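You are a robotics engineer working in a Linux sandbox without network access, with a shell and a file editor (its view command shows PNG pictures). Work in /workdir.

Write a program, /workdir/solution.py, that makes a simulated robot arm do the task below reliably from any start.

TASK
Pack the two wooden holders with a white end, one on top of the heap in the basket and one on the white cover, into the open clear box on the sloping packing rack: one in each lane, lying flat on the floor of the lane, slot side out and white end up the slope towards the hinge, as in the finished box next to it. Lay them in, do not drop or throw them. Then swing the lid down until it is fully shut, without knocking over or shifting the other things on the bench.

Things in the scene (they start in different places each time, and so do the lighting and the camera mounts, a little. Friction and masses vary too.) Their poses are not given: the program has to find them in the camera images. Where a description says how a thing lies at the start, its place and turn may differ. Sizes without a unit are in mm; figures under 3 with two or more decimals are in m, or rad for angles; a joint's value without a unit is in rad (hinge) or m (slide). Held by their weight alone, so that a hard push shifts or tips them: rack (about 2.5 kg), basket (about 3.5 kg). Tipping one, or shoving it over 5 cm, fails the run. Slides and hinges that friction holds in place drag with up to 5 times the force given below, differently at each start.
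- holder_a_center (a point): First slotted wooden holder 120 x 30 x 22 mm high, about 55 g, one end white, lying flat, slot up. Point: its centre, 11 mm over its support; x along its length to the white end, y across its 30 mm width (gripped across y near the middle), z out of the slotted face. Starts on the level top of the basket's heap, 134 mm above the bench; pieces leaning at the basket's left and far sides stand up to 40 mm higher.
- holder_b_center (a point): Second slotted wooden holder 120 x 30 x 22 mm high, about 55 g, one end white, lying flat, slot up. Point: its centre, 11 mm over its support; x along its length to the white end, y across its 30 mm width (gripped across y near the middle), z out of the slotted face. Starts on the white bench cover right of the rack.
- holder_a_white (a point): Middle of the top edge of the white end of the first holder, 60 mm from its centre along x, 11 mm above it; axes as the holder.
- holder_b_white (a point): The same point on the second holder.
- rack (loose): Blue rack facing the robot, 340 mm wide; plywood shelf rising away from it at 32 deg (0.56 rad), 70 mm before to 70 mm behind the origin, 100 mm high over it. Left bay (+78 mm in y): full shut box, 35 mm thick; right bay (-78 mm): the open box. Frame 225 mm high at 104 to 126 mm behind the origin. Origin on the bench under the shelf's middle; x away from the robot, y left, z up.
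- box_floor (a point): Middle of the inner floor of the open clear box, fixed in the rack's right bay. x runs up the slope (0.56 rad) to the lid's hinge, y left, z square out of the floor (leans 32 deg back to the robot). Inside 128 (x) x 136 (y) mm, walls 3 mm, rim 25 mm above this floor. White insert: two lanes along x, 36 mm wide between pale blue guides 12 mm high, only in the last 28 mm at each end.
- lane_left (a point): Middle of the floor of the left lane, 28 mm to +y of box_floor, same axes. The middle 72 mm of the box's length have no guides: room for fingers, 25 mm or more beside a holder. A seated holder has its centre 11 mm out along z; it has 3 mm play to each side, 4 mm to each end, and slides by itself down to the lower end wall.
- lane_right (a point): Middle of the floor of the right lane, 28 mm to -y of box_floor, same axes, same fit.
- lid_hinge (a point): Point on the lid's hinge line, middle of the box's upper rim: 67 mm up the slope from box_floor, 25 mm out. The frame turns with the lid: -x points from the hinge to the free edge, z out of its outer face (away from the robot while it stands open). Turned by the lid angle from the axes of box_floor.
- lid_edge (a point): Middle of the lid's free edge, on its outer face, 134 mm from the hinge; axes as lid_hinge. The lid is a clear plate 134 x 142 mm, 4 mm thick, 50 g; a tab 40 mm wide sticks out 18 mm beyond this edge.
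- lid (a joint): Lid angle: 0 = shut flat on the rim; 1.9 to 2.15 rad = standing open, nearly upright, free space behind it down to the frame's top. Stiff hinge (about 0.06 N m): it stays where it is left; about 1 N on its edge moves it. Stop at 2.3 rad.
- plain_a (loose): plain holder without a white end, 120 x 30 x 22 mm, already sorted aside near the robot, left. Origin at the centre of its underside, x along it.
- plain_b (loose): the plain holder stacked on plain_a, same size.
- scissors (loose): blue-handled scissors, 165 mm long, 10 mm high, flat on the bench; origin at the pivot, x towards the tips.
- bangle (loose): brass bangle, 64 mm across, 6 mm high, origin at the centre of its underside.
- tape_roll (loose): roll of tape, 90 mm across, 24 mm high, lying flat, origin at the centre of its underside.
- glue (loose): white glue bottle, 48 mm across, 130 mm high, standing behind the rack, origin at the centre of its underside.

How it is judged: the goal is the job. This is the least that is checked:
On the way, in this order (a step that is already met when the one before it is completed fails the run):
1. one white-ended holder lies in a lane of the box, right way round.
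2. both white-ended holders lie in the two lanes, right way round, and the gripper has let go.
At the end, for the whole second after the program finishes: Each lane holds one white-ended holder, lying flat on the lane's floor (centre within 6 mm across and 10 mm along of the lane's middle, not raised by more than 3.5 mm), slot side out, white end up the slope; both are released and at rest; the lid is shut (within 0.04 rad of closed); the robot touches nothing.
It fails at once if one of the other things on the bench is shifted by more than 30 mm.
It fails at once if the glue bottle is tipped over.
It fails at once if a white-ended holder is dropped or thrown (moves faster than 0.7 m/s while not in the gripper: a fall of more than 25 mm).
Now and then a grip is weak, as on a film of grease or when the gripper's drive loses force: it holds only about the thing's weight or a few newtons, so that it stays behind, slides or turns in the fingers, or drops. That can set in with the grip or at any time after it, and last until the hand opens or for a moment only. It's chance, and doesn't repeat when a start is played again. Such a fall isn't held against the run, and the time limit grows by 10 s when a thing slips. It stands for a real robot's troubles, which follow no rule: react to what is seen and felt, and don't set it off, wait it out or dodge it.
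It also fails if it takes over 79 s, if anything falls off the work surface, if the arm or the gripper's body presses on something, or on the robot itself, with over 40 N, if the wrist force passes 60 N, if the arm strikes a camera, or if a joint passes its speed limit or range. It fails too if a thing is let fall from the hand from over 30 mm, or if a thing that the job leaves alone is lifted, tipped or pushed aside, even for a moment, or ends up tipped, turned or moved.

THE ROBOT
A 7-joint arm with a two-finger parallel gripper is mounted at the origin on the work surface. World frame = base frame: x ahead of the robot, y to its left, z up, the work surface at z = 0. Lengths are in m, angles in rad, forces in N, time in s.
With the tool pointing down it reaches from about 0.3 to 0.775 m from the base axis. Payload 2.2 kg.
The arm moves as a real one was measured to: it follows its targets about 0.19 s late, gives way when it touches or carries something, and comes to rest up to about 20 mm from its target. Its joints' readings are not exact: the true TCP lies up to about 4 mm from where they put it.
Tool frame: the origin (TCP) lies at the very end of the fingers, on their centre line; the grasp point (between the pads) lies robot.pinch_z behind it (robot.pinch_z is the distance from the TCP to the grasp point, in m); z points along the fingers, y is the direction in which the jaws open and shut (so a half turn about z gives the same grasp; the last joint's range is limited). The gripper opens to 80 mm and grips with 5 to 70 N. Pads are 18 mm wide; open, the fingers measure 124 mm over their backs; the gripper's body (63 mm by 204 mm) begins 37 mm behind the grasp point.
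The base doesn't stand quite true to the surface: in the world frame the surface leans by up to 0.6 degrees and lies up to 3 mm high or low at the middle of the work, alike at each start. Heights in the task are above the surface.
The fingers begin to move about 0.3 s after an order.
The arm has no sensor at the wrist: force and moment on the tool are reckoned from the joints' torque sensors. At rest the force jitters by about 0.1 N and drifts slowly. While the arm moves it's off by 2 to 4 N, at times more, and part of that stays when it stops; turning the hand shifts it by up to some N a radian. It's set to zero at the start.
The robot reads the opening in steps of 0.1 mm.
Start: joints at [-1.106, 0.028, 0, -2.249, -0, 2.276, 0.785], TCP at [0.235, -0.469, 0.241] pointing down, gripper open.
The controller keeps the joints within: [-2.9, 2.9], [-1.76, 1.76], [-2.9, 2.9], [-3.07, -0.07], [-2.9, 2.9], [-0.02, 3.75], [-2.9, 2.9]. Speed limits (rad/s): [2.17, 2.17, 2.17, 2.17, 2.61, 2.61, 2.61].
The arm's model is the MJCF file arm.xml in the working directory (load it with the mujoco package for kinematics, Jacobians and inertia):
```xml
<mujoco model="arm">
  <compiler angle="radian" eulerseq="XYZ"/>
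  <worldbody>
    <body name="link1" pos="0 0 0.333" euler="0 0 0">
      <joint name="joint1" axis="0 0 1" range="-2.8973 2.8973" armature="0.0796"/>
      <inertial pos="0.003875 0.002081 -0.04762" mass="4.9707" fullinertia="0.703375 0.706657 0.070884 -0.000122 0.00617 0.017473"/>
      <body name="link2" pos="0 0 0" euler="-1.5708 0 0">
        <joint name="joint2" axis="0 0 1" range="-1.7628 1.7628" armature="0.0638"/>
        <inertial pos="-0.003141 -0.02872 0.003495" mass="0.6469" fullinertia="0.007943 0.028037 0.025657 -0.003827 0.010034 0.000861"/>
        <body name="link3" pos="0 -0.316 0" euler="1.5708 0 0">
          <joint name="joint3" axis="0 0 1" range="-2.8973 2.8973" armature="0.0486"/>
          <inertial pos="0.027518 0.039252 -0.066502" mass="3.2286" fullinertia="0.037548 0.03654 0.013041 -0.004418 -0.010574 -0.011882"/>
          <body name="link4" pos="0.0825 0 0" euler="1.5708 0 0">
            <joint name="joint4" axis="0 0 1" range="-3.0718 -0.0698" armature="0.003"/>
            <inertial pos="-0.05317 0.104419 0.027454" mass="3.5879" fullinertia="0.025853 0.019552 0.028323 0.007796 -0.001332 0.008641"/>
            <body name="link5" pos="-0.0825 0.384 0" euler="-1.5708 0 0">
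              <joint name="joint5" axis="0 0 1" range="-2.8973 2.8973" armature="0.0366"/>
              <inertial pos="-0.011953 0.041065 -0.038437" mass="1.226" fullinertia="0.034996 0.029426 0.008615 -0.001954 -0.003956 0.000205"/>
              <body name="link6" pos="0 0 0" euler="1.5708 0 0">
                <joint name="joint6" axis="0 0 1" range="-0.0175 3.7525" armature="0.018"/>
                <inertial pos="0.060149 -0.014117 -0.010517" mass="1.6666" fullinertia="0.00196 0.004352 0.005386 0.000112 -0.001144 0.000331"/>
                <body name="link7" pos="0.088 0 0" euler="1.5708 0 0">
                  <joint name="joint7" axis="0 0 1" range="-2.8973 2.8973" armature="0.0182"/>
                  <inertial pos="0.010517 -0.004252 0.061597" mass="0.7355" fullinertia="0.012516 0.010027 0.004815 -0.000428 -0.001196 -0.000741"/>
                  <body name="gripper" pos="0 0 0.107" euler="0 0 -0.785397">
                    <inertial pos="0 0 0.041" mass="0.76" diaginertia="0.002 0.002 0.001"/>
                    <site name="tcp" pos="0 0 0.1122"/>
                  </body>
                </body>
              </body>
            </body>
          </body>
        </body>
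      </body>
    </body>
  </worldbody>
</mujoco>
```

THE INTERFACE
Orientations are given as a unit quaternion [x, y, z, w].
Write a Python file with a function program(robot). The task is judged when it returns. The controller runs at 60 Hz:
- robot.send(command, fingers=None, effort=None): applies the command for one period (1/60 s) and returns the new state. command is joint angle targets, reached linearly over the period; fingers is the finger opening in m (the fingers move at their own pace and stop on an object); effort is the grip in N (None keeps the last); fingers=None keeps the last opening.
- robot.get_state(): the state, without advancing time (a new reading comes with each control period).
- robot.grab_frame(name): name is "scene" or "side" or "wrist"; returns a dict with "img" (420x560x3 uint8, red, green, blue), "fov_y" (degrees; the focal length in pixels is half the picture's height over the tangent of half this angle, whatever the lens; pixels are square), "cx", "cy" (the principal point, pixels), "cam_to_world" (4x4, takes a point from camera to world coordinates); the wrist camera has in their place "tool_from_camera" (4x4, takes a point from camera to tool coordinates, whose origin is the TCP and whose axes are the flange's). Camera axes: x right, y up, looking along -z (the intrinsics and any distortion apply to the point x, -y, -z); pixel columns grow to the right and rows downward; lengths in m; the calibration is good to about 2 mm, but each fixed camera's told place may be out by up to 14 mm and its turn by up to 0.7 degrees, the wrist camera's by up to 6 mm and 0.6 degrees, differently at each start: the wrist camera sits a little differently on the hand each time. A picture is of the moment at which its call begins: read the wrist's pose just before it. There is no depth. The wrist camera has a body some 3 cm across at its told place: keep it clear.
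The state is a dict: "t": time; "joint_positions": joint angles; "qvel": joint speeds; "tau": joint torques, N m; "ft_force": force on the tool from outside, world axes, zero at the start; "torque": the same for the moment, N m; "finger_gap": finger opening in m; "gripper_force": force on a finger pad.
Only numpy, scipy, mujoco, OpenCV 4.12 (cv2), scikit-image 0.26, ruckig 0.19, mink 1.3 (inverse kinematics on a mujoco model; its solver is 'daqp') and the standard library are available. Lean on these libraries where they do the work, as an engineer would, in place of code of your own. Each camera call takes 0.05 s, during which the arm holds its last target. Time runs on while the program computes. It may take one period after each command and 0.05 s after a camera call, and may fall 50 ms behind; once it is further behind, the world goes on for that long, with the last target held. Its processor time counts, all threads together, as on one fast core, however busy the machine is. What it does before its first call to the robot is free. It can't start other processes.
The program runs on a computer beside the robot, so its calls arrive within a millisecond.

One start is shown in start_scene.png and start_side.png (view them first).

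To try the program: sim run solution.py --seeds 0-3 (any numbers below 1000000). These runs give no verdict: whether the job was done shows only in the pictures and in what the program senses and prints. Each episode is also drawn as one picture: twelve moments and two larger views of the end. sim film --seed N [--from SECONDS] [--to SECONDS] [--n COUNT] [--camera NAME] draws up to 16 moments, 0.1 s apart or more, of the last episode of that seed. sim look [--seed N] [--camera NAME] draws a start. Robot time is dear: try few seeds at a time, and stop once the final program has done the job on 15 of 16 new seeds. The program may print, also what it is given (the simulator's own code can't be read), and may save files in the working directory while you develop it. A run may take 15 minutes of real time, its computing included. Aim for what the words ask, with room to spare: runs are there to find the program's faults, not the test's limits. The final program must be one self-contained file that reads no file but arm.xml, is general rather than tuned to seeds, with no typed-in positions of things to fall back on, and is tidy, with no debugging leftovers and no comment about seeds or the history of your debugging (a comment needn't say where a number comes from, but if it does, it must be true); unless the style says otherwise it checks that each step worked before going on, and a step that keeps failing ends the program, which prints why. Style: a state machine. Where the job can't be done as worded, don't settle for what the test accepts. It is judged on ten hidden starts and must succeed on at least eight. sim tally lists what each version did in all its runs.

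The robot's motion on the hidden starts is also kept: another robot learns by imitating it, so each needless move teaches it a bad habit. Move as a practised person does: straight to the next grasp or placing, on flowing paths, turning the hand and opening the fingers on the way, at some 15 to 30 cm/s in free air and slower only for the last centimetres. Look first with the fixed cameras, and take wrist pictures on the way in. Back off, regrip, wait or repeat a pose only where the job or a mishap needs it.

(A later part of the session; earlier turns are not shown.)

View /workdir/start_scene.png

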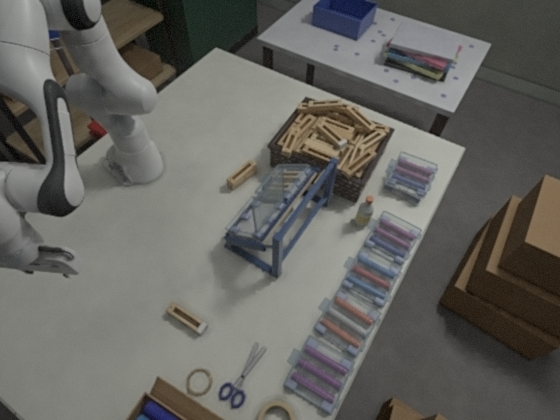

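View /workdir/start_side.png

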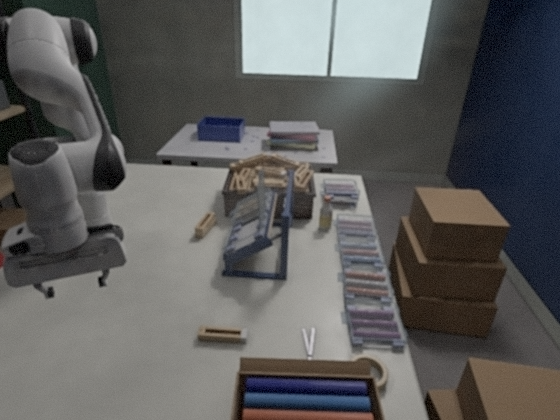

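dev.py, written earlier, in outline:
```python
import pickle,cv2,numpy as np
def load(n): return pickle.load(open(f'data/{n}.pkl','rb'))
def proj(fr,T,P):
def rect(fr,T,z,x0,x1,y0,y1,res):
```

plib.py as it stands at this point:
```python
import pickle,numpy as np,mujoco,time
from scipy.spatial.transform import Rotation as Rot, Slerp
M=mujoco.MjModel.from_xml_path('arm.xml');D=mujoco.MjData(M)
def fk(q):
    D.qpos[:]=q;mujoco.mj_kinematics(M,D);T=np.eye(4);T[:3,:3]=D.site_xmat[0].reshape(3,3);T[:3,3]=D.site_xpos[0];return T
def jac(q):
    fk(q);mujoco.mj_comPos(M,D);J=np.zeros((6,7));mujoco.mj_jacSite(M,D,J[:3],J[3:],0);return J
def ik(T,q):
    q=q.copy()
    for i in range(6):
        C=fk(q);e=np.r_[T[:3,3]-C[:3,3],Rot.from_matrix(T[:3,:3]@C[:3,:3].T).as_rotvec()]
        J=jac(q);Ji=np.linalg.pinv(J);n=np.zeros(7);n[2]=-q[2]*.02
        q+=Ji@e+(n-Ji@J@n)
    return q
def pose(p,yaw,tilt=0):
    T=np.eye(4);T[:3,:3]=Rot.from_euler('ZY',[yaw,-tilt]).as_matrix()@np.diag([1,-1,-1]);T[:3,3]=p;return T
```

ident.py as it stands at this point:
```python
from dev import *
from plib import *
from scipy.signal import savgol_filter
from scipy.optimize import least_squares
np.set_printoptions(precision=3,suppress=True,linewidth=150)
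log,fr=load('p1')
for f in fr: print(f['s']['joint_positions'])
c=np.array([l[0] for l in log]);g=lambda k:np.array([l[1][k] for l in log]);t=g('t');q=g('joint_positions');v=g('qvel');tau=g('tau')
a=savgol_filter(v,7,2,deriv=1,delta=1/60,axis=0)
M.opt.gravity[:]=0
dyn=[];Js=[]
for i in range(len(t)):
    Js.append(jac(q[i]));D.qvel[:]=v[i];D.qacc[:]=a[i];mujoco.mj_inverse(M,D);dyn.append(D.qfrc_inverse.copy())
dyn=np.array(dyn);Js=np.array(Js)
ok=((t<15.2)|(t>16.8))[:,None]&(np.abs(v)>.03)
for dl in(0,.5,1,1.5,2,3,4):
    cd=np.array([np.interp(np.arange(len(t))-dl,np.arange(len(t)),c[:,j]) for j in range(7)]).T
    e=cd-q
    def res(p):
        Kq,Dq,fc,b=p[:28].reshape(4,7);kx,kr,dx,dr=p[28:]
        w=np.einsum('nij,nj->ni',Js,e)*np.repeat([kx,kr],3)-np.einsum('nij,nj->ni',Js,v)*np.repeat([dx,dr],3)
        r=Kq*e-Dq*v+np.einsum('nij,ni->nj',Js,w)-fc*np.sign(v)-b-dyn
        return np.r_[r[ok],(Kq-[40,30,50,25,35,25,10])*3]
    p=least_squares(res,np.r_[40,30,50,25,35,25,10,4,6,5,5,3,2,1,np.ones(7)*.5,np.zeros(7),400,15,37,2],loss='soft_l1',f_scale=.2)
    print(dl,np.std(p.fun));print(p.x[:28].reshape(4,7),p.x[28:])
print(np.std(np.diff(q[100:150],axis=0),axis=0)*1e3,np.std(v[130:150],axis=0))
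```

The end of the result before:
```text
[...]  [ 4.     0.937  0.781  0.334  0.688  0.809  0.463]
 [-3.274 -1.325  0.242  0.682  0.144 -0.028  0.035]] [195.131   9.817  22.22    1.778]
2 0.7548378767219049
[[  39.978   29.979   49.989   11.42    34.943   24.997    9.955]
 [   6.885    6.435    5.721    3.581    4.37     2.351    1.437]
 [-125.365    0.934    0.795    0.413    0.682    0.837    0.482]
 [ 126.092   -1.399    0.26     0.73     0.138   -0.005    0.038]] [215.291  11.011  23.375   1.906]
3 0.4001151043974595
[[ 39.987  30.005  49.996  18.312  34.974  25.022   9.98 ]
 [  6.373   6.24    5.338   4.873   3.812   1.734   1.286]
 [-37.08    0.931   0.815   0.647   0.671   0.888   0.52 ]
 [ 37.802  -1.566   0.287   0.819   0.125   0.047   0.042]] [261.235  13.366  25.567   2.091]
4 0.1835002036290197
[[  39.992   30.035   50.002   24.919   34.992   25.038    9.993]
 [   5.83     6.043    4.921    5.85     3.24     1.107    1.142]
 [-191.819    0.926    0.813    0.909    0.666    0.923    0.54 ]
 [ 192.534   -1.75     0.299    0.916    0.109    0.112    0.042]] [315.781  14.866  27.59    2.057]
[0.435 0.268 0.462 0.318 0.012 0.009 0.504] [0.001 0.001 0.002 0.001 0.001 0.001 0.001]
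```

```bash
cd /workdir; sed -i 's/for dl in(0,.5,1,1.5,2,3,4)/for dl in(4,4.3,4.6,5,5.5)/; s/(Kq-\[40,30,50,25,35,25,10\])\*3\]/(Kq-[40,30,50,25,35,25,10])*.3,b*.1]/' ident.py; python ident.py | tail -26
```

```text
4 0.18020529497686796
[[37.098 33.564 50.188 11.316 30.418 35.591  8.577]
 [ 5.557  6.629  4.751  3.414  2.816  2.486  0.988]
 [ 0.669  0.983  0.81   0.614  0.568  1.137  0.456]
 [ 0.    -1.777  0.292  0.944  0.109 -0.03   0.034]] [312.145  12.366  27.362   1.701]
4.3 0.1827225640782726
[[37.921 34.796 50.417 12.898 33.463 37.262  9.11 ]
 [ 5.49   6.761  4.59   3.642  2.953  2.464  1.012]
 [ 0.679  0.999  0.814  0.678  0.637  1.187  0.476]
 [ 0.    -1.844  0.295  0.969  0.108 -0.036  0.035]] [325.997  12.75   27.351   1.684]
4.6 0.18928996422143482
[[38.39  36.251 50.736 14.668 34.384 38.955  9.375]
 [ 5.381  6.92   4.413  3.887  2.869  2.427  1.002]
 [ 0.685  1.017  0.819  0.746  0.658  1.235  0.485]
 [ 0.    -1.913  0.298  0.994  0.106 -0.043  0.035]] [340.388  12.963  27.298   1.64 ]
5 0.20346090010427437
[[38.595 38.562 51.684 17.498 34.669 41.271  9.517]
 [ 5.197  7.178  4.189  4.27   2.666  2.353  0.963]
 [ 0.685  1.042  0.835  0.847  0.665  1.301  0.489]
 [-0.    -2.012  0.301  1.027  0.103 -0.053  0.034]] [360.521  13.119  27.103   1.562]
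5.5 0.22801348456532997
[[38.455 41.983 54.633 21.639 34.73  44.001  9.51 ]
 [ 4.944  7.542  4.013  4.794  2.377  2.194  0.891]
 [ 0.678  1.08   0.879  0.981  0.667  1.377  0.489]
 [ 0.    -2.138  0.304  1.061  0.102 -0.066  0.033]] [384.176  13.219  26.249   1.452]
[0.435 0.268 0.462 0.318 0.012 0.009 0.504] [0.001 0.001 0.002 0.001 0.001 0.001 0.001]
```

```bash
cd /workdir; python - <<'E'
from dev import *
log,fr=load('p1')
z=lambda im,k:cv2.resize(im,None,fx=k,fy=k,interpolation=cv2.INTER_CUBIC)
im=fr[6]['wrist']['img'];f=im.astype('f4')
ch=(f[...,2]-f[...,0])/(f.sum(2)+10)
ch2=(f[...,2]-f[...,1])/(f.sum(2)+10)
g=lambda c,k:cv2.cvtColor(np.clip(128+c*k,0,255).astype('u1'),cv2.COLOR_GRAY2BGR)
cv2.imwrite('pics/m.png',np.vstack([z(im[...,::-1],2.8),np.hstack([z(g(ch,800),1.4),z(g(ch2,1000),1.4)])]))
ims=[load(f's{s}')['wrist']['img'][270:420,:,::-1] for s in range(12)]
cv2.imwrite('pics/p.png',z(np.vstack([np.hstack(ims[i*2:i*2+2]) for i in range(6)]),1.5))
E
```

View /workdir/pics/m.png

View /workdir/pics/p.png

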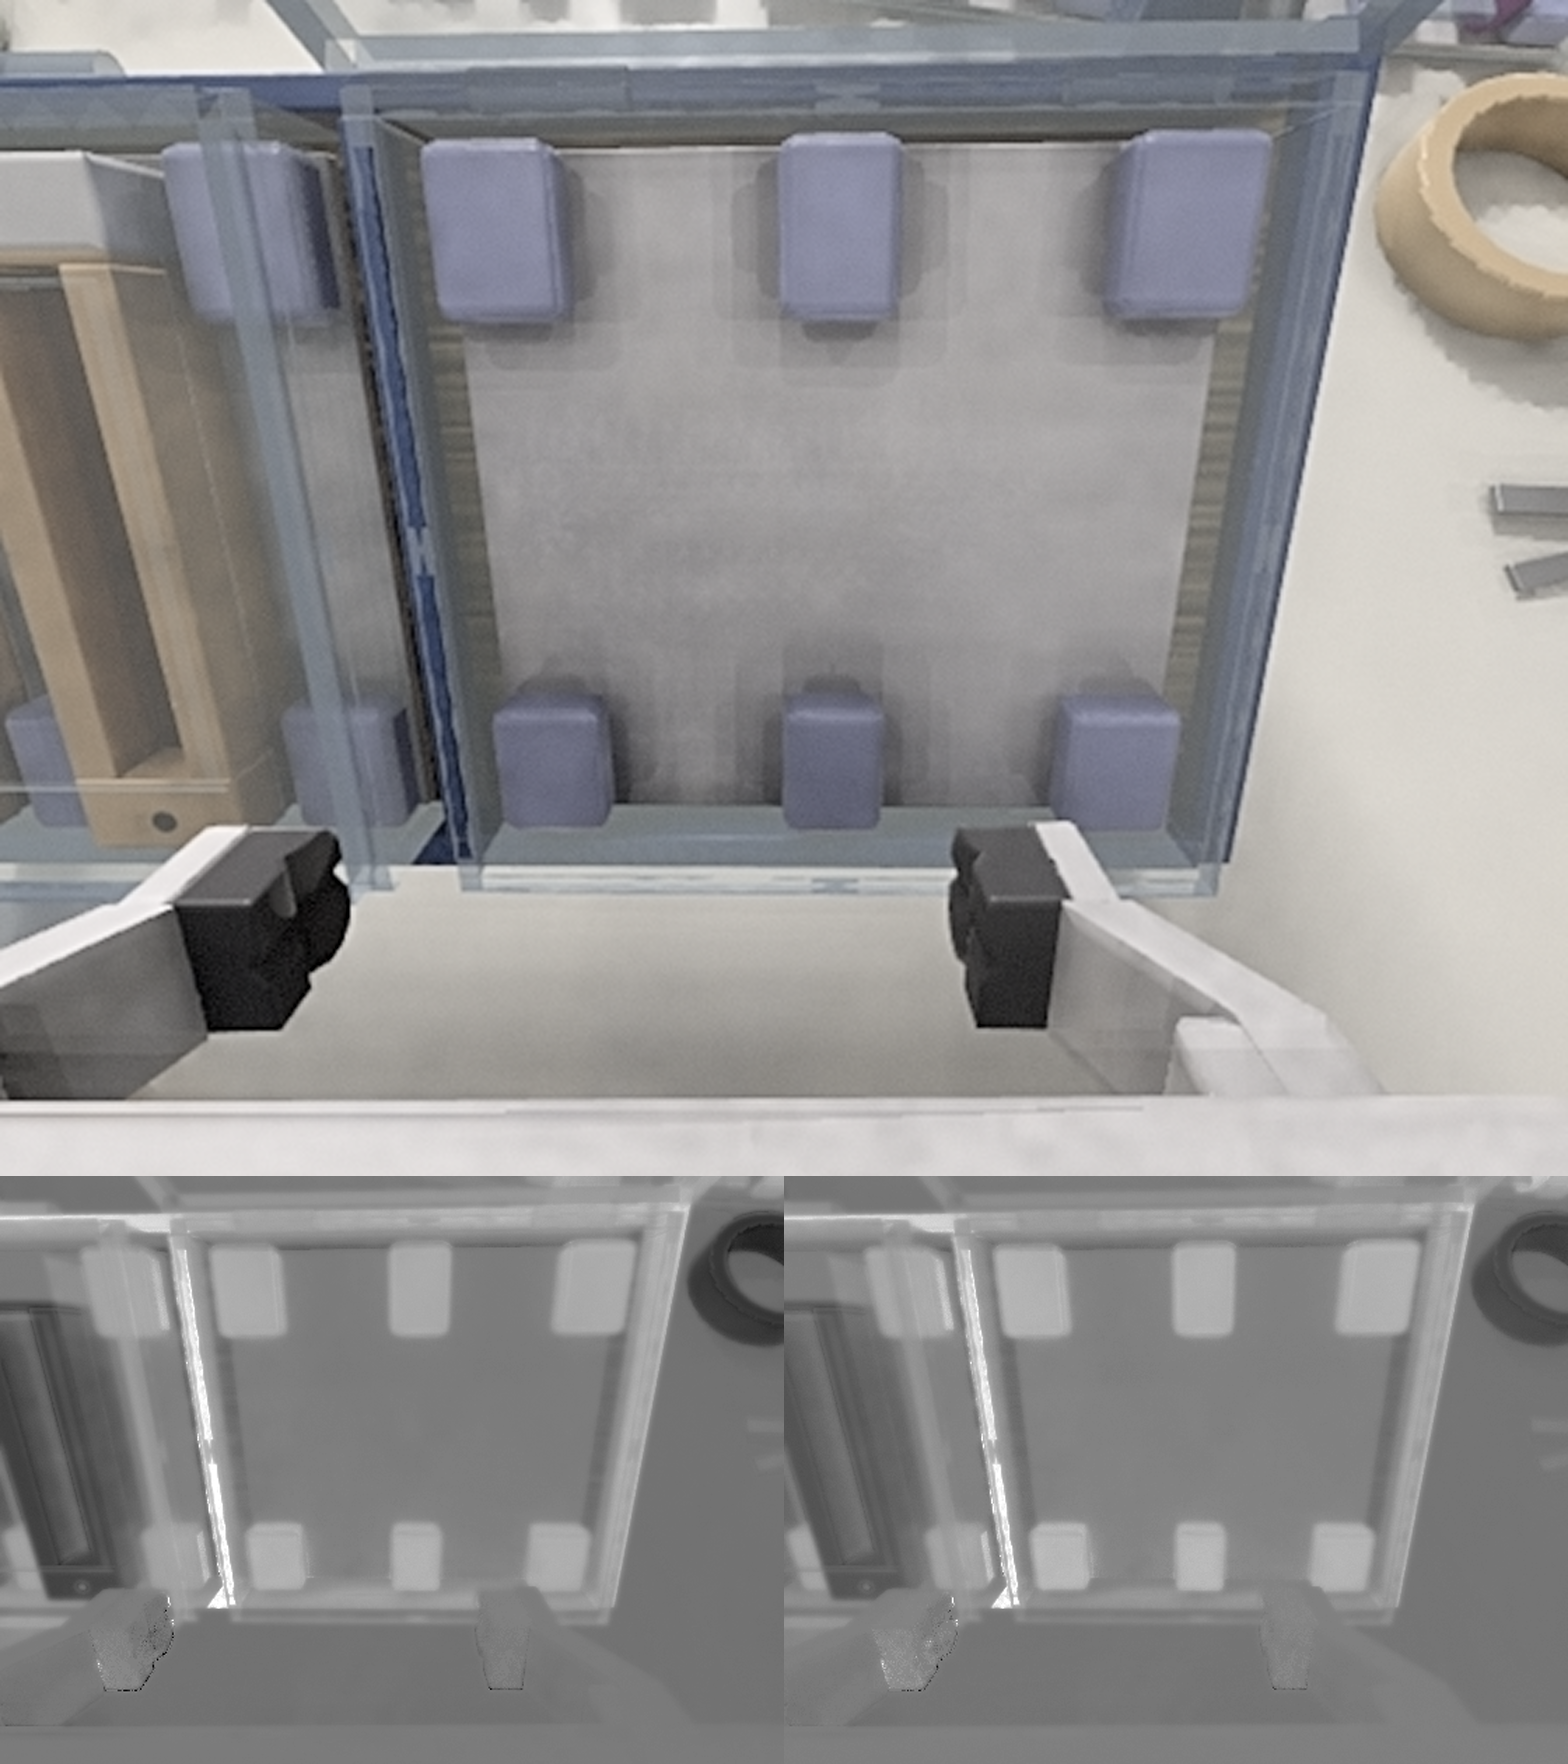

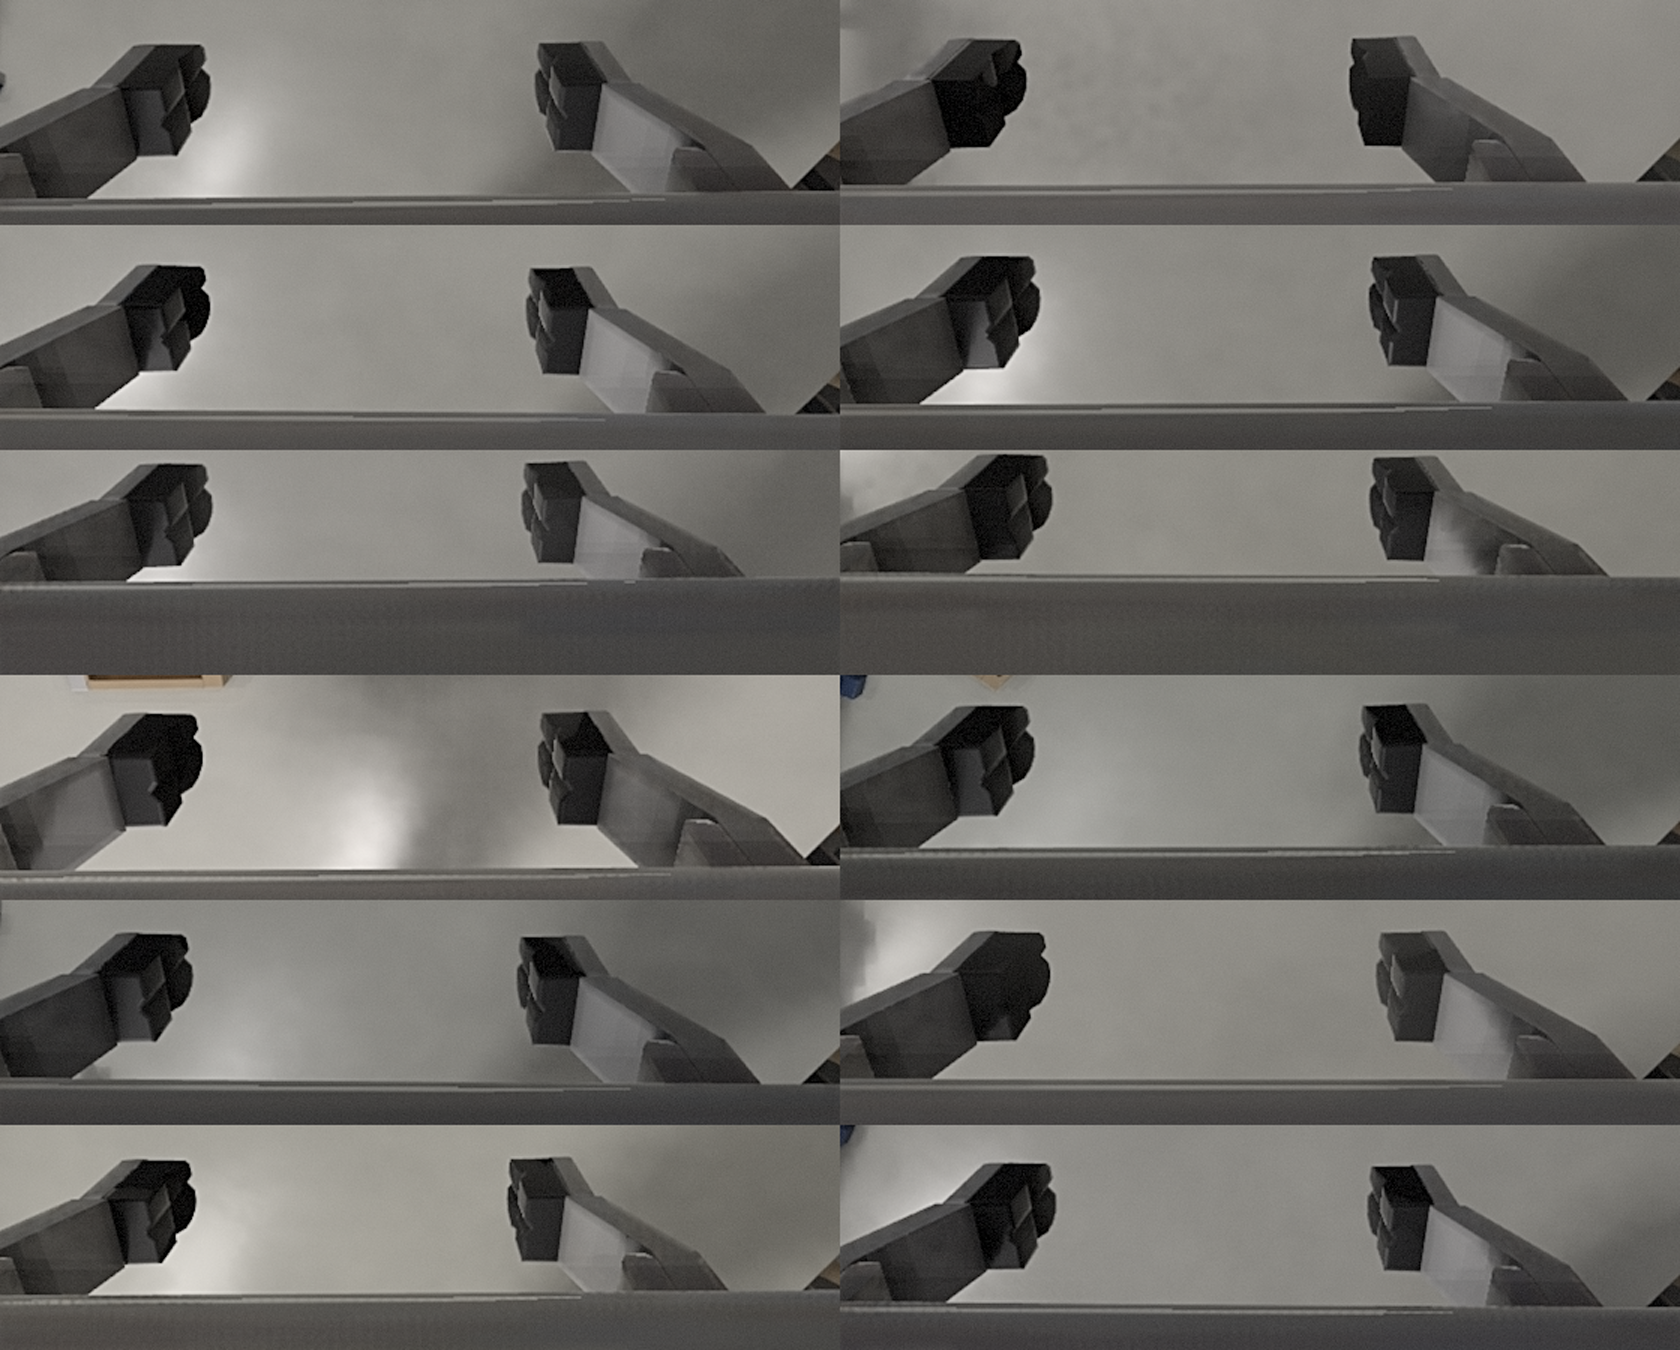

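```bash
cd /workdir; cat > geo.py <<'E'
from dev import *
from plib import *
np.set_printoptions(precision=2,suppress=True,linewidth=150)
def meas(img):
    g=cv2.GaussianBlur(img.astype('f4').mean(2),(0,0),.6)
    return g
fr=load('s0')['wrist'];T=fr['tool_from_camera']
for P in ([.009,-.044,0],[.009,.044,0],[-.009,-.044,-.0176],[-.009,.044,-.0176],[0,-.0402,-.0088],[0,.0402,-.0088],[0.0315,0,-.046]): print(P,proj(fr,T,P))
log,frs=load('p1')
out=[]
for i,z,c in((1,.022,(.5,-.358)),(2,.022,(.5,-.358)),(10,.156,(.46,.372))):
    f=frs[i];W=fk(f['s']['joint_positions'])@T
    xs=np.arange(.09,-.09,-.0002)+c[0];ys=np.arange(.04,-.04,-.0002)+c[1]
    X,Y=np.meshgrid(xs,ys,indexing='ij');uv=proj(fr,W,np.stack([X,Y,X*0+z],-1)).astype('f4')
    out.append(cv2.remap(f['wrist']['img'],uv[...,0],uv[...,1],cv2.INTER_CUBIC)[:900,:400,::-1])
a=np.hstack(out)
im=load('s6')['wrist']['img'][...,::-1];im2=frs[4]['wrist']['img'][...,::-1]
z=lambda im,k:cv2.resize(im,None,fx=k,fy=k,interpolation=cv2.INTER_CUBIC)
b=np.hstack([z(im[280:380,50:150],4),z(im[280:380,330:430],4),z(im2[280:380,180:280],4)])
cv2.imwrite('pics/m.png',np.vstack([a,cv2.pow(b/255.,.6)*255]))
E
python geo.py
```

View /workdir/pics/m.png

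```text
[0.009, -0.044, 0] [116.31 277.43]
[0.009, 0.044, 0] [358.58 277.62]
[-0.009, -0.044, -0.0176] [ 96.98 354.73]
[-0.009, 0.044, -0.0176] [368.14 354.99]
[0, -0.0402, -0.0088] [118.23 313.91]
[0, 0.0402, -0.0088] [352.03 314.11]
[0.0315, 0, -0.046] [199.87 300.01]
[ WARN:0@0.728] global loadsave.cpp:1063 imwrite_ Unsupported depth image for selected encoder is fallbacked to CV_8U.
```

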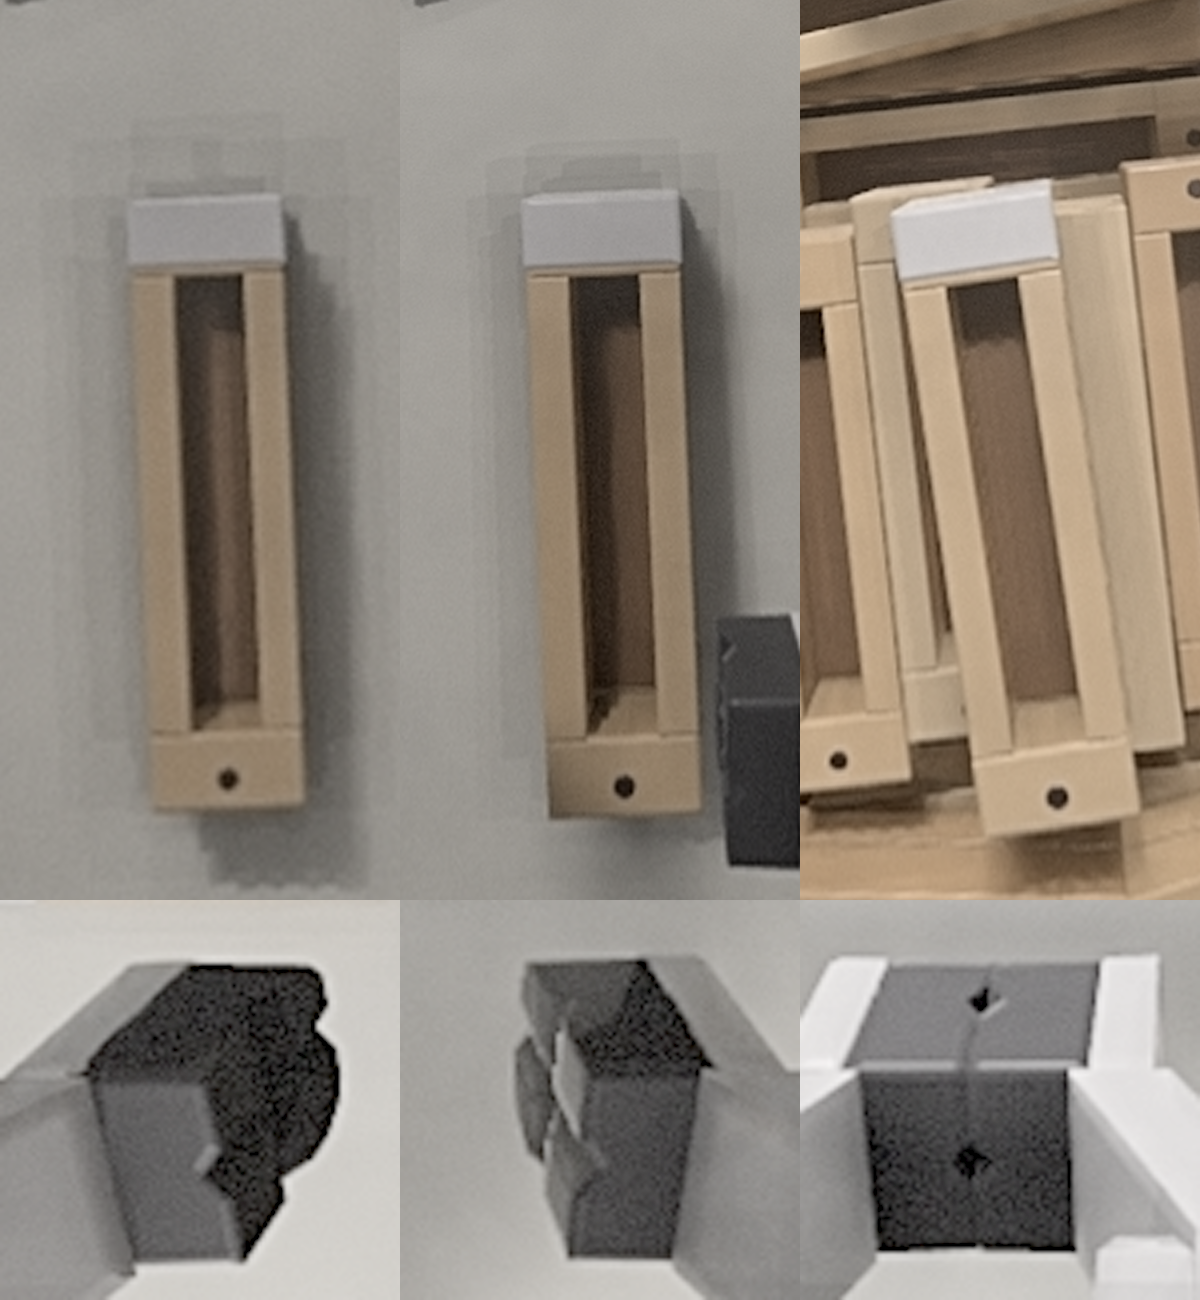

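```bash
cd /workdir; cat > vis.py <<'E'
import cv2
import numpy as np
from scipy.spatial.transform import Rotation

cv2.setNumThreads(1)

SLOPE = 0.56
HOLDER = np.array([0.120, 0.030, 0.022])
TOP = HOLDER[2] / 2
CAP_X, SLOT_Y, DOT_X = 0.046, 0.007, -0.054
HEAP = 0.134
LANE_Y = 0.028


def frame(p=(0, 0, 0), yaw=0.0, pitch=0.0, roll=0.0):
    """Pose at p, turned about z, then with its x axis raised by pitch, then rolled."""
    T = np.eye(4)
    T[:3, :3] = Rotation.from_euler("ZYX", [yaw, -pitch, roll]).as_matrix()
    T[:3, 3] = p
    return T


def nudge(d):
    """Pose(s) from [translation, rotation vector]."""
    d = np.asarray(d, float)
    T = np.tile(np.eye(4), d.shape[:-1] + (1, 1))
    T[..., :3, :3] = Rotation.from_rotvec(d[..., 3:]).as_matrix()
    T[..., :3, 3] = d[..., :3]
    return T


def offset(A, B):
    """[translation, rotation vector] of pose B in the axes of pose A."""
    D = np.linalg.inv(A) @ B
    return np.r_[D[:3, 3], Rotation.from_matrix(D[:3, :3]).as_rotvec()]


def apply(T, points):
    return np.asarray(points) @ np.swapaxes(T[..., :3, :3], -1, -2) + T[..., None, :3, 3]


def grid(*axes):
    return np.stack(np.meshgrid(*axes, indexing="ij"), -1).reshape(-1, len(axes))


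def span(half, step):
    n = round(half / step)
    return np.arange(-n, n + 1) * step


def corners(lo, hi):
    return grid(*zip(lo, hi))


def heading(T):
    return np.arctan2(T[1, 0], T[0, 0])


BRIGHT, WOOD, LILAC = range(3)


class View:
    """A picture as three channels (log brightness, wood tint, lilac tint) and its camera pose."""

    def __init__(self, shot, pose):
        r, g, b = cv2.split(cv2.GaussianBlur(shot["img"].astype(np.float32), (5, 5), 0.7))
        total = r + g + b + 30
        self.channels = cv2.merge([np.log(total), 5 * (r - b) / total, 10 * (b - g) / total])
        self.free = np.full(r.shape, 255, np.uint8)
        self.focal = r.shape[0] / 2 / np.tan(np.radians(shot["fov_y"]) / 2)
        self.centre = np.array([shot["cx"], shot["cy"]]) - 0.5
        self.pose = pose

    def project(self, T, points):
        p = apply(np.linalg.inv(self.pose) @ T, points)
        return self.centre + p[..., :2] * [1, -1] * (self.focal / np.maximum(-p[..., 2:], 1e-3))

    def on_level(self, pixels, z):
        """Where the rays through the pixels meet the level plane at height z."""
        rays = np.c_[(pixels - self.centre) * [1, -1] / self.focal, -np.ones(len(pixels))] @ self.pose[:3, :3].T
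        return self.pose[:3, 3] + rays * ((z - self.pose[2, 3]) / rays[:, 2:])

    def hide(self, T, points):
        """Mark the picture of a convex body as covered."""
        hull = cv2.convexHull(np.clip(self.project(T, points), -5e3, 5e3).astype(np.int32))
        cv2.fillConvexPoly(self.free, hull, 0)

    def sample(self, pixels):
        """Channels at a 2-D array of pixels, and whether each pixel is in plain sight."""
        at = pixels.astype(np.float32)
        return (cv2.remap(self.channels, at, None, cv2.INTER_LINEAR),
                cv2.remap(self.free, at, None, cv2.INTER_NEAREST) > 0)


def edge(a, b, normal, channel, count):
    """Outline samples from a to b: rows of point, tangent, normal and channel weights.

    The weighted channels rise along the normal; with no weights any change of colour counts."""
    a, b = np.array(a, float), np.array(b, float)
    return np.c_[np.linspace(a, b, count), np.tile(np.r_[(b - a) / np.linalg.norm(b - a), normal, channel], (count, 1))]


def outline_score(view, poses, outline, reach):
    """How well the outline's contrasts show at each of many poses."""
    outline = outline[outline[:, 9:].any(1)]
    outer, seen_outer = view.sample(view.project(poses, outline[:, :3] + reach * outline[:, 6:9]))
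    inner, seen_inner = view.sample(view.project(poses, outline[:, :3] - reach * outline[:, 6:9]))
    rise = np.clip(((outer - inner) * outline[:, 9:]).sum(-1), -0.4, 0.6)
    return (rise * (seen_outer & seen_inner)).mean(1)


def fit_outline(view, T, outline, prior, sigma, reaches=(8, 5, 3, 3)):
    """Robust least-squares fit of a pose to picture edges.

    Returns the pose and the share of the outline that lies on an edge, of what is in sight and of all."""
    points, tangents, normals, weights = np.split(outline, 4, axis=1)
    signed = weights.any(1)
    rows = np.arange(len(points))
    for reach in reaches:
        at = view.project(T, points)
        across = (view.project(T, points + 1e-3 * tangents) - at)[:, ::-1] * [1, -1]
        across *= np.sign((across * (view.project(T, points + 1e-3 * normals) - at)).sum(1))[:, None]
        across /= np.linalg.norm(across, axis=1, keepdims=True) + 1e-12
        steps = np.arange(-reach - 2, reach + 3)
        profile, seen = view.sample(at[:, None] + steps[:, None] * across[:, None])
        change = profile[:, 2:] - profile[:, :-2]
        rise = np.where(signed[:, None], (change * weights[:, None]).sum(2), np.linalg.norm(change, axis=2))
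        best = 1 + np.argmax(rise[:, 1:-1] * (1 - 0.5 * (steps[2:-2] / reach) ** 2), 1)
        before, peak, after = rise[rows, best - 1], rise[rows, best], rise[rows, best + 1]
        miss = steps[best + 1] + np.clip((after - before) / (2 * (2 * peak - before - after) + 1e-9), -1, 1)
        seen = seen.all(1)
        found = seen & (peak > 0.05) & (peak >= np.maximum(before, after))
        J = ((view.project(T @ nudge(1e-4 * np.eye(6)), points) - at) * across).sum(2).T / 1e-4
        pull, step = offset(T, prior), np.zeros(6)
        for scale in (reach, reach / 2, reach / 4):
            w = found * np.minimum(peak / 0.15, 1) / (1 + ((miss - J @ step) / scale) ** 2) ** 2
            step = np.linalg.solve((J.T * w) @ J + np.diag(sigma ** -2.0), J.T @ (w * miss) + pull / sigma ** 2)
        T = T @ nudge(step)
    good = (found & (np.abs(miss - J @ step) < 1.5)).sum()
    global DBG; DBG=(at,across,miss,found,miss-J@step)
    return T, good / max(seen.sum(), 1), good / len(points)


def holder_outline():
    x, y, z = HOLDER / 2
    parts = [edge((CAP_X, -0.012, z), (CAP_X, 0.012, z), (-1, 0, 0), (0, 1, 0), 12),
             edge((x, -0.012, z), (x, 0.012, z), (1, 0, 0), (0, 0, 0), 6),
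             edge((-x, -0.012, z), (-x, 0.012, z), (-1, 0, 0), (0, 0, 0), 6)]
    for s in (-1, 1):
        parts += [edge((-0.036, s * SLOT_Y, z), (0.042, s * SLOT_Y, z), (0, s, 0), (1, 0, 0), 16),
                  edge((-0.056, s * y, z), (0.043, s * y, z), (0, s, 0), (0, 0, 0), 20)]
    for a in np.arange(8) * np.pi / 4:
        c, s = np.cos(a), np.sin(a)
        parts.append([[DOT_X + 0.002 * c, 0.002 * s, z, -s, c, 0, c, s, 0, 1, 0, 0]])
    return np.vstack(parts)


def pad_outline(gap):
    a, h, parts = 0.0085, 0.017, []
    for s in (-1, 1):
        inner, near, far = s * gap / 2, s * (gap / 2 + 0.0015), s * (gap / 2 + 0.0065)
        parts += [edge((a, near, 0), (a, far, 0), (0.7, 0, 0.7), (1, 0, 0), 6),
                  edge((-a, near, -h), (-a, far, -h), (-1, 0, 0), (1, 0, 0), 6),
                  edge((-a, inner, -h + 0.001), (-a, inner, -h + 0.007), (0, -s, 0), (1, 0, 0), 6)]
    return np.vstack(parts)


def guide_outline(eye):
    """Silhouettes of the six lane guides as seen from a point in the box's frame."""
    parts, tint = [], (0, 0, -1)
    for x0, x1 in ((-0.064, -0.036), (0.036, 0.064)):
        for y0, y1 in ((-0.066, -0.046), (-0.010, 0.010), (0.046, 0.066)):
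            for y, s in ((y0, -1), (y1, 1)):
                z = 0.001 if s * (eye[1] - y) > 0 else 0.011
                parts.append(edge((x0 + 0.005, y, z), (x1 - 0.005, y, z), (0, s, 0), tint, 5))
            for x, s in ((x0, -1), (x1, 1)):
                z = 0.001 if s * (eye[0] - x) > 0 else 0.011
                parts.append(edge((x, y0 + 0.005, z), (x, y1 - 0.005, z), (s, 0, 0), tint, 4))
    return np.vstack(parts)
E
cat > t1.py <<'E'
from dev import *
from plib import fk
import vis,time
from vis import *
np.set_printoptions(precision=2,suppress=True,linewidth=170)
def draw(img,k=2):
    im=cv2.resize(img[...,::-1],None,fx=k,fy=k,interpolation=cv2.INTER_CUBIC)
    at,ac,miss,found,r=vis.DBG
    for p,f,e in zip(at,found,r): cv2.circle(im,tuple(((p+.5)*k).astype(int)),1,(0,255,0) if f and abs(e)<1.5 else (0,0,255),-1)
    return im
def calib(shot,gap):
    v=View(shot,shot['tool_from_camera']);o=pad_outline(gap)
    s=span(.008,.002);P=nudge(grid(s,s,s,[0],[0],[0]))
    T=P[np.argmax(outline_score(v,P,o,.0015))]
    T,a,b=fit_outline(v,T,o,np.eye(4),np.array([.005]*3+[.002,.002,.006]),(5,3,3))
    return np.linalg.inv(T)@shot['tool_from_camera'],a
if __name__=='__main__':
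  ims=[]
  for s in range(12):
    d=load(f's{s}');t=time.time();C,a=calib(d['wrist'],d['s']['finger_gap']);t=time.time()-t
    print(s,(C-d['wrist']['tool_from_camera'])[:3,3]*1e3,offset(d['wrist']['tool_from_camera'],C)[3:]*1e3,a,round(t,3),vis.DBG[4].reshape(6,6).mean(1))
    ims.append(draw(d['wrist']['img'])[530:780,100:900])
  cv2.imwrite('pics/p.png',np.vstack([np.hstack(ims[i*2:i*2+2]) for i in range(6)]))
  log,frs=load('p1');ims=[]
  for f in frs[:4]:
    C,a=calib(f['wrist'],f['s']['finger_gap']);print(C[:3,3]*1e3,a)
  C,a=calib(frs[0]['wrist'],frs[0]['s']['finger_gap'])
  for i,T in((1,frame((.5,-.358,.011))),(2,frame((.5,-.358,.011))),(9,frame((.452,.368,.145),.1)),(10,frame((.452,.368,.145),.1))):
    v=View(frs[i]['wrist'],fk(frs[i]['s']['joint_positions'])@C);o=holder_outline()
    P=T@nudge(grid(span(.02,.003),span(.02,.003),[0],[0],[0],span(.1,.05)))
    T0=P[np.argmax(outline_score(v,P,o,.003))]
    T,a,b=fit_outline(v,T0,o,T0,np.array([.02,.02,.005,.01,.01,.1]))
    print(T[:3,3]*1e3,Rotation.from_matrix(T[:3,:3]).as_rotvec()*1e3,a,b,np.array([np.median(x) for x in np.split(vis.DBG[4],np.cumsum([12,6,6,16,20,16,20]))]));ims.append(draw(frs[i]['wrist']['img'],1.5))
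  for i in(4,5,6,8):
    T=frame((.565,-.103,.105),.14,.56)
    v=View(frs[i]['wrist'],fk(frs[i]['s']['joint_positions'])@C);o=guide_outline((np.linalg.inv(T)@v.pose)[:3,3])
    P=T@nudge(grid(span(.03,.004),span(.03,.004),[0],[0],[0],span(.05,.05)))
    T0=P[np.argmax(outline_score(v,P,o,.004))]
    T,a,b=fit_outline(v,T0,o,T0,np.array([.02,.02,.02,.02,.02,.1]))
    print(T[:3,3]*1e3,Rotation.from_matrix(T[:3,:3]).as_euler('ZYX')*1e3,a,b);print(np.array([np.median(x) for x in np.split(vis.DBG[4],np.cumsum([5,5,4,4]*6)[:-1])]).reshape(2,-1));ims.append(draw(frs[i]['wrist']['img'],1.5))
  cv2.imwrite('pics/m.png',np.vstack([np.hstack(ims[i*2:i*2+2]) for i in range(1,4)]))
E
python t1.py
```

View /workdir/pics/m.png

```text
0 [ 4.06 -3.1   3.63] [  0.     2.34 -11.91] 0.6111111111111112 0.033 [-3.1   0.56 -0.3  -0.38 -0.37 -0.  ]
1 [ 9.04  0.64 -2.83] [ 0.    0.   -0.45] 0.5277777777777778 0.015 [-1.23  0.34  1.45 -0.11 -0.1   0.  ]
2 [ 5.5  -2.69  1.11] [-0.02 -1.12  5.71] 0.6666666666666666 0.012 [-2.08 -0.18 -0.14 -2.03  0.16 -0.  ]
3 [ 1.18 -3.12  5.23] [ 0.06 -2.62 11.27] 0.6388888888888888 0.024 [-3.69 -0.35 -0.22 -0.67 -2.36 -0.81]
4 [ 0.22 -1.34 -2.83] [ 0.    1.57 -7.42] 0.6111111111111112 0.015 [-3.57  0.22 -0.13 -4.03 -0.72  0.  ]
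5 [ 1.25 -0.15 -5.41] [ 0.   -0.52  1.61] 0.6666666666666666 0.016 [ 0.1   0.04 -0.01 -0.59 -0.94 -1.33]
6 [ 1.01 -3.47  5.93] [ 0.    0.53 -2.73] 0.6388888888888888 0.018 [-1.85  0.09 -0.52 -2.01 -0.05 -0.08]
7 [1.16 0.49 3.01] [-0.    1.29 -6.36] 0.6111111111111112 0.017 [-2.66  0.17 -0.32 -2.01 -0.27  0.02]
8 [ 8.85 -1.51 -3.11] [ 0.   -0.33  1.16] 0.5555555555555556 0.015 [ 1.76 -0.16  0.42 -0.12 -0.08 -0.01]
9 [ 1.43 -4.    3.31] [-0.01 -0.05  0.34] 0.6666666666666666 0.016 [-2.01 -0.01 -0.21 -2.02  0.02 -0.03]
10 [ 4.55  2.38 -0.96] [-0.01  1.18 -5.79] 0.6388888888888888 0.016 [-2.11  0.15 -0.33 -2.09 -0.16  0.02]
11 [ 6.04 -3.15 -0.18] [-0.02 -0.4   2.12] 0.6666666666666666 0.014 [-3.96 -0.06 -0.09 -2.06  0.06 -0.  ]
[ 73.36  15.51 -95.92] 0.5277777777777778
[ 67.81  17.47 -90.42] 0.6388888888888888
[ 67.83  17.36 -90.4 ] 0.6666666666666666
[ 73.36  19.67 -95.73] 0.7777777777777778
[ 499.61 -362.75   18.72] [ 0.3   3.49 40.79] 0.9423076923076923 0.9423076923076923 [-0.33 -0.06  0.05 -0.08 -0.07 -0.75  0.15 -0.56]
[ 500.67 -361.89   18.37] [-1.33 10.65 42.67] 0.9038461538461539 0.9038461538461539 [ 0.02  0.37  0.08 -0.1  -0.38 -0.67 -0.1  -0.57]
[461.26 367.76 157.03] [ -1.66   6.09 145.51] 0.8942307692307693 0.8942307692307693 [ 1.41  1.07  0.31 -0.12 -0.12 -0.27 -0.05 -0.43]
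[461.12 368.24 155.85] [ -3.16  12.96 148.58] 0.9326923076923077 0.9326923076923077 [-0.11  1.99  0.32 -0.14 -0.42 -0.23 -0.11 -0.43]
[559.83 -98.7  118.42] [ 134.66 -564.7     7.93] 0.7592592592592593 0.7592592592592593
[[ 0.96  0.58 -1.89 -0.38 -0.16 -0.3  -2.04 -0.17 -0.03  0.84 -2.14 -0.02]
 [ 0.83  0.73  0.51  0.42 -0.01 -0.33  0.46  0.38  0.13  0.11  0.62  0.01]]
[561.37 -97.68 111.39] [ 136.45 -557.35   30.38] 0.6296296296296297 0.6296296296296297
[[ 2.63 -0.21 -0.15 -1.7  -1.1  -0.52 -1.3  -0.56 -1.22  0.32 -2.39 -0.37]
 [ 2.9  -0.05 -1.98 -0.08 -0.8  -0.16 -1.89 -1.02 -1.3  -0.35 -1.01  0.11]]
[561.52 -97.78 114.4 ] [ 137.08 -590.85   -4.48] 0.5370370370370371 0.5370370370370371
[[ 2.94 -2.4  -0.22 -3.01  0.19 -0.43 -0.04 -2.03  0.61  2.07 -0.11 -2.99]
 [ 0.17 -0.78 -0.6  -0.55 -0.27  0.09 -0.32  0.1   0.02  0.72 -0.47 -0.04]]
[565.13 -97.1  115.74] [ 136.89 -562.15  -17.59] 0.6666666666666666 0.6666666666666666
[[-1.35 -0.74 -0.63 -1.02 -0.62 -0.88 -0.52 -1.42 -0.1   1.19 -0.38 -1.83]
 [-1.94 -0.28 -0.05 -0.44 -0.83 -0.76  0.08  0.75 -0.12  1.84 -0.07 -0.32]]
```

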